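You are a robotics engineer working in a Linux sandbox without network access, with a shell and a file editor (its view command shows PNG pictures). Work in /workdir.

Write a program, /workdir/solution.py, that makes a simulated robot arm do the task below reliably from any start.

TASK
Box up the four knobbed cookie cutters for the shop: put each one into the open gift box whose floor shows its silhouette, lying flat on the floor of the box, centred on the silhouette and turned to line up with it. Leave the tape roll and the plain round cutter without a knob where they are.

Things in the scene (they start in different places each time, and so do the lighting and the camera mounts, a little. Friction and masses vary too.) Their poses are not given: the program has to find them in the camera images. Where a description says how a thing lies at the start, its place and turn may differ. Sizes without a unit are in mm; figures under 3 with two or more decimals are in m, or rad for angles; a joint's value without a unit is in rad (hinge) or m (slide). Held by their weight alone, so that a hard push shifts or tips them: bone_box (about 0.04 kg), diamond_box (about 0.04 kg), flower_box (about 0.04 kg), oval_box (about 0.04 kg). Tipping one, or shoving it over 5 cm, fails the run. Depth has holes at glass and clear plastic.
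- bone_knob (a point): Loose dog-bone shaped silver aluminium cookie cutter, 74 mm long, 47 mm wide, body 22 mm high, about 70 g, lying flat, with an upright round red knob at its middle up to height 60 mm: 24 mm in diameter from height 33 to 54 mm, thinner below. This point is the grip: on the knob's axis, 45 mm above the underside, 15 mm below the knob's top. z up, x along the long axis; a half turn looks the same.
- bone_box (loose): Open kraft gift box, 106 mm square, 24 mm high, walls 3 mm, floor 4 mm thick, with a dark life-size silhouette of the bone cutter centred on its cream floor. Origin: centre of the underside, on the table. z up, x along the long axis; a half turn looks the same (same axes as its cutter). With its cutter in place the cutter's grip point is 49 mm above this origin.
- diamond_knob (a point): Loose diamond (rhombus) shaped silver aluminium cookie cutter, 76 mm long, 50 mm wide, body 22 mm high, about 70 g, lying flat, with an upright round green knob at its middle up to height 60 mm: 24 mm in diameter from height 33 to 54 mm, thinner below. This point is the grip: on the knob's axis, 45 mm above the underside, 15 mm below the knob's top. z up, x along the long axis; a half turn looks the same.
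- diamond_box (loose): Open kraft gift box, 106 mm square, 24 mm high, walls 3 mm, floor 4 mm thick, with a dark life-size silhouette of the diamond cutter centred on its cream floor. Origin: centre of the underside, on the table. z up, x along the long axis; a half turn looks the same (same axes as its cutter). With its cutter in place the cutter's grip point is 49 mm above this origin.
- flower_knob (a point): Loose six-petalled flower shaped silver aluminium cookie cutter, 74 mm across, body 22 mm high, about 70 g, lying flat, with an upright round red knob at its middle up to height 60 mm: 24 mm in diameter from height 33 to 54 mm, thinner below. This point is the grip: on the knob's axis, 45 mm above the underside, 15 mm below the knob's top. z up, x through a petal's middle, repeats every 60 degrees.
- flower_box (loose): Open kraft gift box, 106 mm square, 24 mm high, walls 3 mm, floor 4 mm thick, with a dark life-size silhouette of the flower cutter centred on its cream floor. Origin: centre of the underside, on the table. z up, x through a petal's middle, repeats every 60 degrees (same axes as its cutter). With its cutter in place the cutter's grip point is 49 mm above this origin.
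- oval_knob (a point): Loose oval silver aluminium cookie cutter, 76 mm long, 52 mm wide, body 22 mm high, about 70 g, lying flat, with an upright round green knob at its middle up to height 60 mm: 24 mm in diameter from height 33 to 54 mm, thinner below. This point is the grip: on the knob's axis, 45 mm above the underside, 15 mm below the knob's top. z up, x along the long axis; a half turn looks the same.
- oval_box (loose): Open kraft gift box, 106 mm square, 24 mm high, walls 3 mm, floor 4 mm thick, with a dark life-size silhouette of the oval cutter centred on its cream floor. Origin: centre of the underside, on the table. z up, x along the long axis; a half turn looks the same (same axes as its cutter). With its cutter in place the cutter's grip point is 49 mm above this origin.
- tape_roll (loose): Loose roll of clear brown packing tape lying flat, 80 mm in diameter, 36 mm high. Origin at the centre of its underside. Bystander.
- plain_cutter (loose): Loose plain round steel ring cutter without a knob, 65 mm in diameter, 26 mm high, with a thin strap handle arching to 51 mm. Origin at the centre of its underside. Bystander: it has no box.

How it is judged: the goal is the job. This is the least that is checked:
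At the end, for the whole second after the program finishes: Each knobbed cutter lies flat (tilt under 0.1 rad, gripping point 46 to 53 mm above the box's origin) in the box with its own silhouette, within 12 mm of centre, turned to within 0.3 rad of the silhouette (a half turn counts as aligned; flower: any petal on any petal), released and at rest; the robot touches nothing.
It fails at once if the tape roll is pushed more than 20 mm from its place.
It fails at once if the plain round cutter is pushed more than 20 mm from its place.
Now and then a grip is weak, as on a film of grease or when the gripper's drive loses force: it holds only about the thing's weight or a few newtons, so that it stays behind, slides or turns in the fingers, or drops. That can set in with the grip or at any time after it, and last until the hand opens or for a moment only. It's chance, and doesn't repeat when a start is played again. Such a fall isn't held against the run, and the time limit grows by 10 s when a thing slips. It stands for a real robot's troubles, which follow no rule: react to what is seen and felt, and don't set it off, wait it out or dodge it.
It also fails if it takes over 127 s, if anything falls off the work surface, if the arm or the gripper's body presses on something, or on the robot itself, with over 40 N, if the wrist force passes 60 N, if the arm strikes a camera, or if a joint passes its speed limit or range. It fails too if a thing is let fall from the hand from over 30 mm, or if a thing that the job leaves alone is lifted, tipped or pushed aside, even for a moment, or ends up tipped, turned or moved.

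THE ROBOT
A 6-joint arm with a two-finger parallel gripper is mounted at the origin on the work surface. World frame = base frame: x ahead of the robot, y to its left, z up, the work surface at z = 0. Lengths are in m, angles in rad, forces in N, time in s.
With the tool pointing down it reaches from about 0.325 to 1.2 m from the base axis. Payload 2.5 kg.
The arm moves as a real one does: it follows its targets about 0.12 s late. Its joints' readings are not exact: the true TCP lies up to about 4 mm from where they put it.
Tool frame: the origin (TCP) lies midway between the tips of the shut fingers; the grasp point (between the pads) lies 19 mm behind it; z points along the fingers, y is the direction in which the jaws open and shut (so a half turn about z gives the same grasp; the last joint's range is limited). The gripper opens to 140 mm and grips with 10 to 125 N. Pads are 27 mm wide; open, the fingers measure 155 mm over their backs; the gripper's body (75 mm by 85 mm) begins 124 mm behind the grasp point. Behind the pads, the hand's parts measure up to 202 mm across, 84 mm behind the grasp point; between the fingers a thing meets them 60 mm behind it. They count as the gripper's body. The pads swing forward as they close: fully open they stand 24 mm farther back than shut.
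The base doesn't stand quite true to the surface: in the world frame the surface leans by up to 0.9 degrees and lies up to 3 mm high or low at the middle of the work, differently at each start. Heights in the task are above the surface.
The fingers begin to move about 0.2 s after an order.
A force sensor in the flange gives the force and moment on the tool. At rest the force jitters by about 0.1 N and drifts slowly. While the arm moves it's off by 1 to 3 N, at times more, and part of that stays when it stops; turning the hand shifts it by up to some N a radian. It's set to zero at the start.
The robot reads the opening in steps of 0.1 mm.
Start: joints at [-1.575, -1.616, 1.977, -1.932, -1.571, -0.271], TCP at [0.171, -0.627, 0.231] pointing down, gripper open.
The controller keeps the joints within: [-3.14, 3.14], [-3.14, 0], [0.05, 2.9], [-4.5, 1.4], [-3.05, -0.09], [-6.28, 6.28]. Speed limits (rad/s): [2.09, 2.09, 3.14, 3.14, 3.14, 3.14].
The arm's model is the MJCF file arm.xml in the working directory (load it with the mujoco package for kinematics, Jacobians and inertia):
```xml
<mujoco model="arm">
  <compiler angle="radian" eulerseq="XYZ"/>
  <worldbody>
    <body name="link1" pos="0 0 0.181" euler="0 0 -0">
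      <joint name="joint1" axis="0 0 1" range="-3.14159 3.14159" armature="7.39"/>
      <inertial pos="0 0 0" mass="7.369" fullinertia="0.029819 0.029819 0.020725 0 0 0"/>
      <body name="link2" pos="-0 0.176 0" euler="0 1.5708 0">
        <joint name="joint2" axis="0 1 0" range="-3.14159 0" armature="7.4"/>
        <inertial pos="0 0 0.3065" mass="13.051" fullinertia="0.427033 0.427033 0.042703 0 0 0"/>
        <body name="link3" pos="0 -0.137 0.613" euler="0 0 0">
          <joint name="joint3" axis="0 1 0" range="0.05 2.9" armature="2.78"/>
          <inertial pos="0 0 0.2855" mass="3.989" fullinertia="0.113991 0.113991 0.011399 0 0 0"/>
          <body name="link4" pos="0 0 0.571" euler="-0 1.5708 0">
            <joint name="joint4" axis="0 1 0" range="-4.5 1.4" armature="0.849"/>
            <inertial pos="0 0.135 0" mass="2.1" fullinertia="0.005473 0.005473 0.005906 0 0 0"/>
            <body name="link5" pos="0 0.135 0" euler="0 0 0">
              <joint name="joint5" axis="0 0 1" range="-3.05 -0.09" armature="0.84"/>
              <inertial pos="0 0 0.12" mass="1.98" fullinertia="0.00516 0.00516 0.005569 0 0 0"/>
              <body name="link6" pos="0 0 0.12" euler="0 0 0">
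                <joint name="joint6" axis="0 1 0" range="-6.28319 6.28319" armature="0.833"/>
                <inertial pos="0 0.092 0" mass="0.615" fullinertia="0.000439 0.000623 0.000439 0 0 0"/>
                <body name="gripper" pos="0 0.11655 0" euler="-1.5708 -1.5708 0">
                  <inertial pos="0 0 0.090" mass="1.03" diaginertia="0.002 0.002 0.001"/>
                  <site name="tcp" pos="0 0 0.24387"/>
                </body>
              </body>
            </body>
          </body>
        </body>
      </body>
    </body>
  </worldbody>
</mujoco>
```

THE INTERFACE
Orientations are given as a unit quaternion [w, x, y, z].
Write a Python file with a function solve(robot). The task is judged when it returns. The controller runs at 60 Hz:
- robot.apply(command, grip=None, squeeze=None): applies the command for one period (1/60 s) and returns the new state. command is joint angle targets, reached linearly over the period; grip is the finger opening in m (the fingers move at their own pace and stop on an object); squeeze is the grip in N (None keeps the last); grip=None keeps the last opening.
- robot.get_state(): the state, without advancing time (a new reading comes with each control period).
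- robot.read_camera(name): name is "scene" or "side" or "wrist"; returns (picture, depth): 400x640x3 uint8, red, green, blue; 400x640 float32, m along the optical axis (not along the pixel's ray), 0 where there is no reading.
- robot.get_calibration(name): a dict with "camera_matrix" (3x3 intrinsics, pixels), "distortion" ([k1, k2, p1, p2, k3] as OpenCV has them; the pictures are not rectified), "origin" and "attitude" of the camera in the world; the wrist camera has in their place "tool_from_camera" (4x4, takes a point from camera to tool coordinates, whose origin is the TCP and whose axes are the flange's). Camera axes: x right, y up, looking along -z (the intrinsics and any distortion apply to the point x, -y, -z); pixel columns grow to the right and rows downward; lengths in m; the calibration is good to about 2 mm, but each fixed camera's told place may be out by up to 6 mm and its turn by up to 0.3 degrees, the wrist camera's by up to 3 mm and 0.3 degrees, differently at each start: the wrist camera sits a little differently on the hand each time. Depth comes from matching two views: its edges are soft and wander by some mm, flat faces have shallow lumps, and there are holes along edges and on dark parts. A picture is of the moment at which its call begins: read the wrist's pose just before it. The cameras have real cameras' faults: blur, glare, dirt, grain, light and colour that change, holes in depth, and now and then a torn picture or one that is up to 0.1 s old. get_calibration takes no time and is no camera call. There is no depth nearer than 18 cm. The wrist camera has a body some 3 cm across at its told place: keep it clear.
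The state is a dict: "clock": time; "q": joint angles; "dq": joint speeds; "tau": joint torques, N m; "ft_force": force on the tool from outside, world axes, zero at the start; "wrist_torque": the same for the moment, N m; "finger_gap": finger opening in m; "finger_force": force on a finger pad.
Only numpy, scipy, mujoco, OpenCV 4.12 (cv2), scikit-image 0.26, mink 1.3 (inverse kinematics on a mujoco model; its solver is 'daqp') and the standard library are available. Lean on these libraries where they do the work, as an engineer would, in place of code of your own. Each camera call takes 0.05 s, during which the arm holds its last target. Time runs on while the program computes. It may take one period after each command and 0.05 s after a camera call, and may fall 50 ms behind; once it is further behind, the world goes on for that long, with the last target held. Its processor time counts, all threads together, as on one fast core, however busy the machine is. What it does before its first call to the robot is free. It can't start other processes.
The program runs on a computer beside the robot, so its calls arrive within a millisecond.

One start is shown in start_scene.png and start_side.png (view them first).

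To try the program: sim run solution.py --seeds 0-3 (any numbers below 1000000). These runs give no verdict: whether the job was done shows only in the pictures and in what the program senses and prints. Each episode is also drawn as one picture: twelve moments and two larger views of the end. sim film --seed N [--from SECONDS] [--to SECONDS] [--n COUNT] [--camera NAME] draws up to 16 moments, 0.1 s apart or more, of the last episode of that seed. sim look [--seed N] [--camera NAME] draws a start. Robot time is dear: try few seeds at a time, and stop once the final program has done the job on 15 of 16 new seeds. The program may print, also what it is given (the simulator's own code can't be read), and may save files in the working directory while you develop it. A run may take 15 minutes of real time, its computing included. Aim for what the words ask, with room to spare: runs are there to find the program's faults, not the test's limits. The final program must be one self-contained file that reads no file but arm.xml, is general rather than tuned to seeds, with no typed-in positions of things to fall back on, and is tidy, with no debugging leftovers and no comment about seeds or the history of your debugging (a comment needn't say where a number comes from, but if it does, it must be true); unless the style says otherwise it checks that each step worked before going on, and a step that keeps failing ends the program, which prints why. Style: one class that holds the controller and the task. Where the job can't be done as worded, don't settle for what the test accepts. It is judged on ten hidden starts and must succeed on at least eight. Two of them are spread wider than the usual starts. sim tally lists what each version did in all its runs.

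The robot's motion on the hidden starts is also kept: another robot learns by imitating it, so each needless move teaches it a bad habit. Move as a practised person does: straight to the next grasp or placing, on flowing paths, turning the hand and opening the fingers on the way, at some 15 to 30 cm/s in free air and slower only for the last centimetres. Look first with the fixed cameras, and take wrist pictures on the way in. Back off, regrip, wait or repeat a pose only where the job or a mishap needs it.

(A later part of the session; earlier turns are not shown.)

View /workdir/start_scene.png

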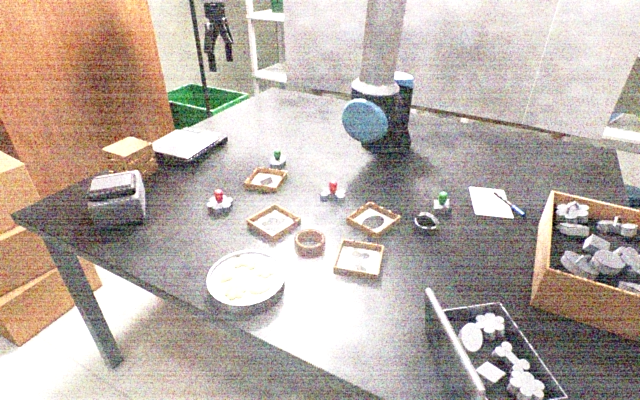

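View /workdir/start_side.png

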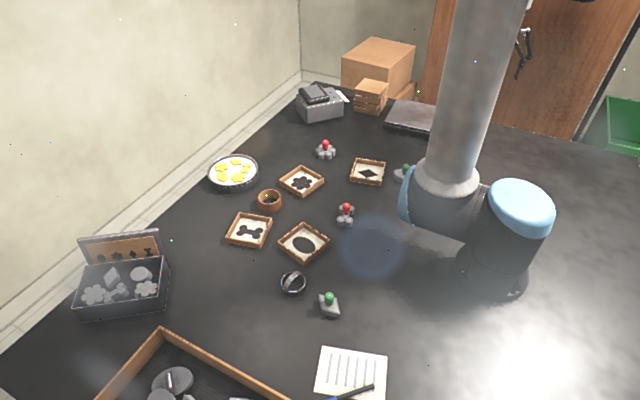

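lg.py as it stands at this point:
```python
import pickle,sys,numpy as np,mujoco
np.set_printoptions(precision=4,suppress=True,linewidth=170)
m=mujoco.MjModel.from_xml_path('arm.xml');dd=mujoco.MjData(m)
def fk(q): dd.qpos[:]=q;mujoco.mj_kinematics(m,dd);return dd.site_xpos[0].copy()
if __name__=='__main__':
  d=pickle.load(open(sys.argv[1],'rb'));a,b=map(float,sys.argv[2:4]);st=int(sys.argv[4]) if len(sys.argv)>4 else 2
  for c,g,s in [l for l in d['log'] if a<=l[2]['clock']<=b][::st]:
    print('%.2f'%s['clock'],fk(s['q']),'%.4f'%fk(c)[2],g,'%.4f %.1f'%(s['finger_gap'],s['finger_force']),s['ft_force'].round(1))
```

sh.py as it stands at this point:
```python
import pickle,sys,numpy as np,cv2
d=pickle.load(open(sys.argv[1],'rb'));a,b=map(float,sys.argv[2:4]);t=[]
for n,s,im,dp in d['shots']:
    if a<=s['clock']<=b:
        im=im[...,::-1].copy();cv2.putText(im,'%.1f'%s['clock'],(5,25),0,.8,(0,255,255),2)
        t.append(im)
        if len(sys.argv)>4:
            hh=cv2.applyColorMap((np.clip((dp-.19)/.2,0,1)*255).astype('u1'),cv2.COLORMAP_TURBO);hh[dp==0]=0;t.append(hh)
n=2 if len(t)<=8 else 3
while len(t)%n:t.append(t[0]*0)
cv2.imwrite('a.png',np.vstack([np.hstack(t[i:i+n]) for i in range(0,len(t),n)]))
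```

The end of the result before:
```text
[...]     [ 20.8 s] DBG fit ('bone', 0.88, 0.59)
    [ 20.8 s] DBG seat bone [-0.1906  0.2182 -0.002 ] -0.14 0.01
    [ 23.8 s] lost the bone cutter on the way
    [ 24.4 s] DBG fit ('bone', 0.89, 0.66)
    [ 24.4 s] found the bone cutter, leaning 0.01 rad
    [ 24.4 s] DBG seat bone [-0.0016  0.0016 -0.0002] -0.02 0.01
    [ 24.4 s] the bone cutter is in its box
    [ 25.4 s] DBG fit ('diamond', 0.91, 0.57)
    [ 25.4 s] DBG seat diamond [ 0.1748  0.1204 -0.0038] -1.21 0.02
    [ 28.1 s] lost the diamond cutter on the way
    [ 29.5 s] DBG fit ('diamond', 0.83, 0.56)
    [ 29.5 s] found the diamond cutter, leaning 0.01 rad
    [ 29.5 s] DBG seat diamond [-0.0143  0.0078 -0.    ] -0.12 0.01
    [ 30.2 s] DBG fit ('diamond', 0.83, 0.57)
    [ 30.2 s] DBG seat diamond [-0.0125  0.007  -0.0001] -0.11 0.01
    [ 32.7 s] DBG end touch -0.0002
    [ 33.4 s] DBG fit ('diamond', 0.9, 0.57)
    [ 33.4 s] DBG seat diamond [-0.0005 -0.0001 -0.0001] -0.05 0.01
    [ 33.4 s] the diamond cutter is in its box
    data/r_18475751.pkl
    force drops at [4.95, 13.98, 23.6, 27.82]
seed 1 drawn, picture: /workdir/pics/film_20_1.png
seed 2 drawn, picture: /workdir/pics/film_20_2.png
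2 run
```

```bash
cd /workdir; python lg.py data/r_18493157.pkl 12.8 15 4; grep -A8 -E "^    \[ 1[23]\.. s\] DBG (glance|hand)" o.txt | head -14; python lg.py data/r_18475751.pkl 18.0 18.9 3;  grep -E "^    \[ 1[6-9]\.. s\]" o.txt | tail -10
cat > dropper.py <<'E'

_tick=CutterPacker.tick;_deliver=CutterPacker.deliver
def deliver(self,cutter):
    if cutter.tries==1:
        self.aim=self.seat(cutter.shape)[:3,3]; self.drop_at=None
    return _deliver(self,cutter)
def tick(self):
    if getattr(self,'aim',None) is not None and distance(self.path(self.time+.12),self.aim)<.075+.02*np.sin(self.aim[0]*1e3):
        self.aim=None;self.drop_at=self.time+.2
    if getattr(self,'drop_at',None):
        self.grip=.028
        if self.time>self.drop_at-.05: self.grip=0.;self.drop_at=None
    _tick(self)
CutterPacker.tick=tick;CutterPacker.deliver=deliver
E
cat solution.py dropper.py logwrap.py > dev_drop.py; sim run dev_drop.py --seeds 5-6 > o.txt; grep -v -E "glance|DBG hand \[|DBG box True|corr" o.txt
```

```text
12.81 [0.4348 0.063  0.0328] 0.0326 0.0 0.0419 0.0 [1.3 3.1 0.3]
12.88 [0.4348 0.063  0.0327] 0.0326 0.0 0.0252 0.0 [1.6 3.5 0.3]
12.94 [0.4352 0.0629 0.0329] 0.0326 0.0 0.0214 34.2 [1.6 3.2 4.4]
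13.01 [0.4352 0.0629 0.0329] 0.0331 0.0 0.0214 34.2 [1.3 2.9 4.1]
13.07 [0.435  0.0629 0.0331] 0.0359 0.0 0.0214 34.1 [ 1.7  3.6 -0.8]
13.14 [0.4347 0.063  0.0347] 0.0427 0.0 0.0213 34.0 [ 1.8  3.4 -1. ]
13.21 [0.4345 0.0631 0.0395] 0.0540 0.0 0.0224 14.6 [ 2.   3.1 -0.6]
13.28 [0.4345 0.0631 0.0481] 0.0685 0.0 0.0225 13.6 [ 3.   3.8 -2.3]
13.34 [0.4346 0.063  0.0603] 0.0842 0.0 0.0225 13.5 [ 3.1  2.  -2.2]
13.46 [0.4355 0.0628 0.0824] 0.0982 0.0 0.0225 13.5 [ 2.4  2.3 -0.1]
13.53 [0.4351 0.0629 0.0917] 0.1023 0.0 0.0225 13.5 [ 2.2  2.6 -1.7]
13.59 [0.4354 0.0628 0.0984] 0.0964 0.0 0.0225 13.5 [1.9 1.6 1.6]
13.66 [0.4353 0.0627 0.0978] 0.0860 0.0 0.0225 13.5 [2.7 2.7 2. ]
13.72 [0.4346 0.0626 0.0909] 0.0726 0.0 0.0225 13.5 [1.8 2.9 0.4]
13.79 [0.4338 0.0624 0.0799] 0.0589 0.0 0.0225 13.5 [2.9 2.6 0.2]
13.86 [0.4326 0.0622 0.0671] 0.0477 0.0 0.0225 13.5 [ 2.2  3.2 -2. ]
13.93 [0.4315 0.0621 0.055 ] 0.0405 0.0 0.0225 13.5 [ 1.9  3.1 -1.6]
13.99 [0.4305 0.062  0.0458] 0.0371 0.0 0.0225 13.5 [ 3.2  2.2 -1.2]
14.06 [0.4301 0.0619 0.0401] 0.0358 0.0 0.0225 13.5 [ 2.1  3.  -0.9]
14.12 [0.4299 0.0619 0.0372] 0.0349 0.0 0.0225 13.5 [ 2.   3.1 -0.4]
14.19 [0.4299 0.0618 0.0356] 0.0339 0.0 0.0225 13.5 [2.8 2.7 0.7]
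14.26 [0.43   0.0618 0.0346] 0.0330 0.0 0.0225 13.5 [2.  2.4 0.6]
14.32 [0.4301 0.0618 0.0336] 0.0321 0.0 0.0225 13.5 [1.6 3.1 0.2]
14.39 [0.4302 0.0618 0.0327] 0.0311 0.0 0.0225 13.5 [1.2 2.7 1.8]
14.46 [0.4302 0.0617 0.0318] 0.0302 0.0 0.0225 13.5 [1.  3.4 0.9]
14.53 [0.4302 0.0617 0.0309] 0.0293 0.0 0.0225 13.5 [1.  3.2 1.3]
14.59 [0.4302 0.0617 0.03  ] 0.0291 0.0 0.0225 13.5 [2.  3.5 1.3]
14.66 [0.4302 0.0617 0.0294] 0.0291 0.06 0.0227 13.5 [1.8 3.3 1.4]
14.72 [0.4302 0.0617 0.0292] 0.0291 0.06 0.0227 13.5 [1.8 3.2 1.7]
14.79 [0.4302 0.0617 0.0292] 0.0291 0.06 0.0227 13.5 [2.  2.9 1.8]
14.86 [0.4302 0.0617 0.0291] 0.0291 0.06 0.0325 0.0 [2.1 3.3 0.4]
14.93 [0.4301 0.0618 0.0291] 0.0295 0.06 0.0491 0.0 [1.8 3.1 0.5]
14.99 [0.43   0.0618 0.0294] 0.0324 0.06 0.0598 0.0 [ 2.1  3.2 -0. ]
    [ 12.1 s] DBG glance -0.0012 age 0 [-0.002 -0.   ]
    [ 12.1 s] DBG fit ('oval', 0.93, 0.67)
    [ 12.1 s] DBG seat oval [-0.1144 -0.2495 -0.0042] -1.37 0.02
    [ 12.1 s] DBG corr [-0.001   0.0074 -0.0013  0.     -0.      0.    ]
    [ 13.4 s] DBG glance -0.0011 age 0 [-0.002 -0.   ]
    [ 13.4 s] DBG hand [-0.     -0.0047 -0.0001] 0.00 tilt 0.01 seen 0.42 q 0.96
    [ 14.9 s] the oval cutter isn't held well
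    [ 15.7 s] DBG glance -0.0010 age 0 [-0.002 -0.   ]
    [ 15.7 s] DBG fit ('oval', 0.94, 0.68)
    [ 15.7 s] found the oval cutter, leaning 0.02 rad
    [ 15.7 s] DBG seat oval [-0.1171 -0.2487 -0.0039] -1.26 0.02
    [ 16.4 s] DBG glance -0.0012 age 0 [-0.003 -0.   ]
    [ 16.4 s] DBG fit ('oval', 0.94, 0.69)
    [ 16.4 s] DBG seat oval [-0.12   -0.2537 -0.0026] -1.28 0.02
18.00 [0.6304 0.3416 0.0605] 0.0476 0.0 0.0215 34.1 [-0.  -1.  -0.5]
18.05 [0.6302 0.3414 0.0542] 0.0447 0.0 0.0215 34.1 [ 0.4 -1.  -0.1]
18.10 [0.63   0.3413 0.0493] 0.0435 0.0 0.0215 34.1 [-0.2  0.2 -1.9]
18.15 [0.6299 0.3412 0.046 ] 0.0428 0.0 0.0215 34.1 [ 0.3 -0.5 -1.7]
18.20 [0.6299 0.3412 0.0441] 0.0421 0.0 0.0215 34.1 [ 0.2 -0.5  0.2]
18.25 [0.63   0.3413 0.043 ] 0.0414 0.0 0.0215 34.1 [0.4 0.1 0.8]
18.30 [0.6301 0.3413 0.0421] 0.0407 0.0 0.0215 34.1 [-0.   0.3  0.6]
18.35 [0.6301 0.3413 0.0414] 0.0400 0.0 0.0215 34.1 [ 0.4 -0.3  0.3]
18.40 [0.6302 0.3413 0.0407] 0.0393 0.0 0.0215 34.1 [-0.1 -0.   0.1]
18.45 [0.6302 0.3413 0.04  ] 0.0386 0.0 0.0215 34.1 [-0.2  0.   0.3]
18.50 [0.6302 0.3413 0.0393] 0.0379 0.0 0.0215 34.1 [-0.4  0.7 -0.3]
18.55 [0.6302 0.3413 0.0386] 0.0372 0.0 0.0215 34.1 [-0.5  0.3 -1. ]
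18.60 [0.6302 0.3413 0.0379] 0.0366 0.0 0.0215 34.1 [-0.2 -0.  -0.9]
18.65 [0.6302 0.3413 0.0373] 0.0365 0.0 0.0215 34.1 [-0.1 -0.4 -0.3]
18.70 [0.6301 0.3413 0.0368] 0.0365 0.06 0.0215 34.7 [-2.5 -1.7  7.1]
18.75 [0.6303 0.3414 0.0369] 0.0365 0.06 0.0215 34.6 [-1.8 -1.3  5.8]
18.80 [0.6304 0.3414 0.0368] 0.0365 0.06 0.0215 34.6 [-1.8 -0.9  6.2]
18.85 [0.6304 0.3414 0.0368] 0.0365 0.06 0.0215 34.6 [-1.9 -1.1  6.1]
18.90 [0.6304 0.3414 0.0368] 0.0365 0.06 0.0274 0.0 [-0.1 -0.2 -0.1]
    [ 16.7 s] DBG glance -0.0028 age 0 [-0.005 -0.005]
    [ 16.7 s] DBG hand [ 0.0001 -0.0014  0.0002] 0.00 tilt 0.01 seen 0.46 q 0.92
    [ 17.6 s] DBG glance -0.0036 age 2 [-0.005 -0.006]
    [ 17.6 s] DBG hand [0.0001 0.0001 0.    ] 0.00 tilt 0.01 seen 0.46 q 0.92
    [ 17.6 s] DBG box True [-0.0013 -0.0018  0.0035 -0.0005  0.      0.    ]
    [ 18.7 s] DBG end None -0.0034
    [ 19.4 s] DBG glance -0.0035 age 0 [-0.005 -0.006]
    [ 19.4 s] DBG fit ('flower', 0.91, 0.64)
    [ 19.4 s] DBG seat flower [-0.0022 -0.0008 -0.0002] -0.00 0.01
    [ 19.4 s] the flower cutter is in its box
seed 5: ran (31.07 s, 0.39 s of it while the program computed)
  peaks (forces smoothed over 0.04 s; joint_speed as a share of its limit): {'wrist_N': 17.79, 'joint_speed': 0.5}
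  printed:
    [  3.1 s] DBG fit ('flower', 0.92, 0.72)
    [  3.1 s] DBG seat flower [-0.0418  0.2005 -0.0014] 0.03 0.02
    [  5.5 s] lost the flower cutter on the way
    [  6.1 s] DBG fit ('flower', 0.92, 0.62)
    [  6.1 s] found the flower cutter, leaning 0.01 rad
    [  6.1 s] DBG seat flower [-0.011   0.0092 -0.0002] 0.19 0.01
    [  6.5 s] DBG fit ('flower', 0.91, 0.63)
    [  6.5 s] DBG seat flower [-0.0109  0.0092 -0.    ] 0.18 0.02
    [  9.1 s] DBG end touch -0.0004
    [  9.9 s] DBG fit ('flower', 0.92, 0.59)
    [  9.9 s] DBG seat flower [-0.0003  0.0022 -0.0003] -0.00 0.02
    [  9.9 s] the flower cutter is in its box
    [ 11.6 s] DBG fit ('oval', 0.94, 0.68)
    [ 11.6 s] DBG seat oval [ 0.0915 -0.3468 -0.0078] 1.27 0.01
    [ 14.5 s] lost the oval cutter on the way
    [ 14.9 s] DBG fit ('oval', 0.89, 0.74)
    [ 14.9 s] found the oval cutter, leaning 0.02 rad
    [ 14.9 s] DBG seat oval [ 0.0077 -0.0792 -0.0048] 0.44 0.02
    [ 15.7 s] DBG fit ('oval', 0.91, 0.7)
    [ 15.7 s] DBG seat oval [ 0.0092 -0.0786 -0.0053] 0.47 0.02
    [ 17.4 s] the oval cutter isn't held well
    [ 17.5 s] DBG fit ('oval', 0.92, 0.68)
    [ 17.5 s] found the oval cutter, leaning 0.01 rad
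    [ 17.5 s] DBG seat oval [ 0.0135 -0.0761 -0.0053] 0.40 0.01
    [ 17.9 s] DBG fit ('oval', 0.91, 0.68)
    [ 17.9 s] DBG seat oval [ 0.0142 -0.0753 -0.0053] 0.41 0.01
    [ 20.7 s] DBG end touch -0.0004
    [ 21.4 s] DBG fit ('oval', 0.94, 0.63)
    [ 21.4 s] DBG seat oval [-0.0002  0.0005 -0.0003] -0.00 0.02
    [ 21.4 s] the oval cutter is in its box
    [ 22.9 s] DBG fit ('diamond', 0.87, 0.52)
    [ 22.9 s] DBG seat diamond [-0.2655  0.3074  0.001 ] -0.73 0.01
    [ 26.0 s] lost the diamond cutter on the way
    [ 27.3 s] DBG fit None
    [ 28.0 s] DBG fit None
    [ 28.6 s] DBG fit None
    [ 29.1 s] DBG fit None
    [ 29.6 s] giving up: can't find the diamond cutter in a pose that can be gripped
    data/r_18588271.pkl
    force drops at [5.28, 14.24, 16.81, 25.77]
seed 6: stopped at 36.87 s: the program stopped with an error, or used up its computing time (36.87 s, 0.28 s of it while the program computed)
  peaks (forces smoothed over 0.04 s; joint_speed as a share of its limit): {'wrist_N': 14.77, 'joint_speed': 0.47}
  printed:
    Traceback (most recent call last):
      File "/workdir/dev_drop.py", line 931, in solve
        pickle.dump(dict(log=w.log,shots=w.shots,cal=w.cal),open(f,'wb'))
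        ~~~~~~~~~~~^^^^^^^^^^^^^^^^^^^^^^^^^^^^^^^^^^^^^^^^^^^^^^^^^^^^^^
    OSError: [Errno 27] File too large
    [  3.1 s] DBG fit ('diamond', 0.9, 0.56)
    [  3.1 s] DBG seat diamond [-0.2062 -0.1405 -0.0026] 0.08 0.01
    [  5.5 s] lost the diamond cutter on the way
    [  6.0 s] DBG fit ('diamond', 0.88, 0.57)
    [  6.0 s] found the diamond cutter, leaning 0.01 rad
    [  6.0 s] DBG seat diamond [-0.0627 -0.0186  0.0206] -0.14 0.01
    [  6.8 s] DBG fit ('diamond', 0.91, 0.57)
    [  6.8 s] DBG seat diamond [-0.0626 -0.0188  0.0206] -0.14 0.01
    [  8.4 s] the diamond cutter isn't held well
    [  8.6 s] DBG fit ('diamond', 0.9, 0.54)
    [  8.6 s] found the diamond cutter, leaning 0.01 rad
    [  8.6 s] DBG seat diamond [-0.0621 -0.0191  0.0206] -0.03 0.01
    [  9.0 s] DBG fit ('diamond', 0.9, 0.55)
    [  9.0 s] DBG seat diamond [-0.0619 -0.0191  0.0206] -0.03 0.02
    [ 11.7 s] DBG end touch 0.0002
    [ 12.5 s] DBG fit ('diamond', 0.91, 0.56)
    [ 12.5 s] DBG seat diamond [-0.001   0.0024 -0.    ] -0.00 0.03
    [ 12.5 s] the diamond cutter is in its box
    [ 13.5 s] DBG fit ('flower', 0.92, 0.67)
    [ 13.5 s] DBG seat flower [-0.0907 -0.2053 -0.0052] -0.19 0.02
    [ 16.0 s] lost the flower cutter on the way
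    [ 16.4 s] DBG fit ('flower', 0.89, 0.69)
    [ 16.4 s] found the flower cutter, leaning 0.28 rad
    [ 16.4 s] DBG seat flower [-0.0132 -0.0192  0.0106] -0.32 0.28
    [ 17.1 s] DBG fit ('flower', 0.89, 0.67)
    [ 17.1 s] DBG seat flower [-0.0123 -0.0196  0.0104] -0.38 0.29
    [ 19.9 s] DBG end touch 0.0003
    [ 20.7 s] DBG fit ('flower', 0.92, 0.62)
    [ 20.7 s] DBG seat flower [-0.0002  0.0003 -0.0001] 0.05 0.01
    [ 20.7 s] the flower cutter is in its box
    [ 21.7 s] DBG fit ('bone', 0.89, 0.68)
    [ 21.7 s] DBG seat bone [-0.0668  0.2951 -0.0027] 1.40 0.02
    [ 24.5 s] lost the bone cutter on the way
    [ 25.1 s] DBG fit ('bone', 0.87, 0.73)
    [ 25.1 s] found the bone cutter, leaning 0.01 rad
    [ 25.1 s] DBG seat bone [-0.0043  0.0018 -0.    ] 0.39 0.01
    [ 25.5 s] DBG fit ('bone', 0.88, 0.72)
    [ 25.5 s] DBG seat bone [-0.0042  0.0017  0.    ] 0.39 0.02
    [ 28.3 s] DBG end touch 0.0000
    [ 29.0 s] DBG fit ('bone', 0.88, 0.69)
    [ 29.0 s] DBG seat bone [-0.0006  0.0018 -0.0001] 0.00 0.02
    [ 29.0 s] the bone cutter is in its box
    [ 30.3 s] DBG fit ('oval', 0.93, 0.69)
    [ 30.3 s] DBG seat oval [ 0.2184  0.1455 -0.0059] 0.50 0.02
    [ 32.8 s] lost the oval cutter on the way
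    [ 33.2 s] DBG fit None
    [ 34.5 s] DBG fit ('oval', 0.61, 0.15)
    [ 35.1 s] DBG fit ('oval', 0.62, 0.24)
    [ 35.6 s] DBG fit ('oval', 0.55, 0.23)
    [ 36.2 s] DBG fit ('oval', 0.6, 0.2)
    [ 36.7 s] giving up: can't find the oval cutter in a pose that can be gripped
    data/r_18596545.pkl
seed 5 drawn, picture: /workdir/pics/film_22_5.png
seed 6 drawn, picture: /workdir/pics/film_22_6.png
2 run
```

```bash
cd /workdir; python sh.py data/r_18588271.pkl 25.9 29.2 d; ls -la data | tail -4; df -h . | tail -1;  python lg.py data/r_18588271.pkl 16.3 17.5 4
```

View /workdir/a.png

View /workdir/pics/film_22_6.png

```text
-rw-r--r-- 1 agent agent 67108864 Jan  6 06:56 r_18596545.pkl
-rw-r--r-- 1 agent agent 16324444 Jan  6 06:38 w_1799217500482515019.pkl
-rw-r--r-- 1 agent agent 16324444 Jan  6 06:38 w_1799217520399547748.pkl
-rw-r--r-- 1 agent agent 16324444 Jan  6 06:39 w_1799217540575541796.pkl
/dev/vda        252G  2.9G   79G   4% /
16.31 [0.4153 0.1587 0.0348] 0.0317 0.0 0.0600 0.0 [ 1.6 -0.6 -0.5]
16.38 [0.4153 0.1587 0.0325] 0.0317 0.0 0.0600 0.0 [ 1.4 -0.5 -0.6]
16.44 [0.4154 0.1587 0.0319] 0.0317 0.0 0.0460 0.0 [ 1.6 -0.8 -0.1]
16.51 [0.4155 0.1587 0.0317] 0.0317 0.0 0.0293 0.0 [ 2.2 -0.5  0.5]
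16.57 [0.4159 0.1587 0.0319] 0.0317 0.0 0.0214 34.2 [ 2.2 -0.3  2.1]
16.64 [0.4159 0.1587 0.0319] 0.0318 0.0 0.0214 34.2 [ 2.  -0.2  4. ]
16.71 [0.4157 0.1587 0.032 ] 0.0339 0.0 0.0214 34.1 [ 2.4 -0.1 -0.7]
16.77 [0.4154 0.1587 0.0331] 0.0397 0.0 0.0214 34.1 [ 0.8 -1.  -1.3]
16.84 [0.4152 0.1587 0.037 ] 0.0499 0.0 0.0227 11.7 [ 0.6  0.  -1.7]
16.91 [0.4151 0.1587 0.0446] 0.0638 0.0 0.0228 9.4 [ 1.8 -0.3 -2.8]
16.98 [0.4152 0.1587 0.056 ] 0.0792 0.0 0.0228 7.1 [ 2.5 -0.1 -0.5]
17.09 [0.4161 0.1587 0.079 ] 0.0942 0.06 0.0003 0.0 [2.7 0.4 3.1]
17.16 [0.4158 0.1587 0.0885] 0.1074 0.06 0.0000 0.0 [ 3.1 -0.4 -0.8]
17.23 [0.4157 0.1587 0.0998] 0.1155 0.06 0.0000 0.0 [ 2.4 -0.4 -0.3]
17.29 [0.416  0.1587 0.1096] 0.1181 0.06 0.0023 0.0 [ 1.4 -0.3  2.6]
17.36 [0.4162 0.1587 0.1153] 0.1182 0.06 0.0182 0.0 [1.1 0.  2. ]
17.43 [0.416  0.1587 0.1175] 0.1182 0.06 0.0348 0.0 [ 0.9 -0.5  0.3]
17.49 [0.4158 0.1587 0.1181] 0.1182 0.06 0.0515 0.0 [ 0.9 -0.4 -0.5]
```

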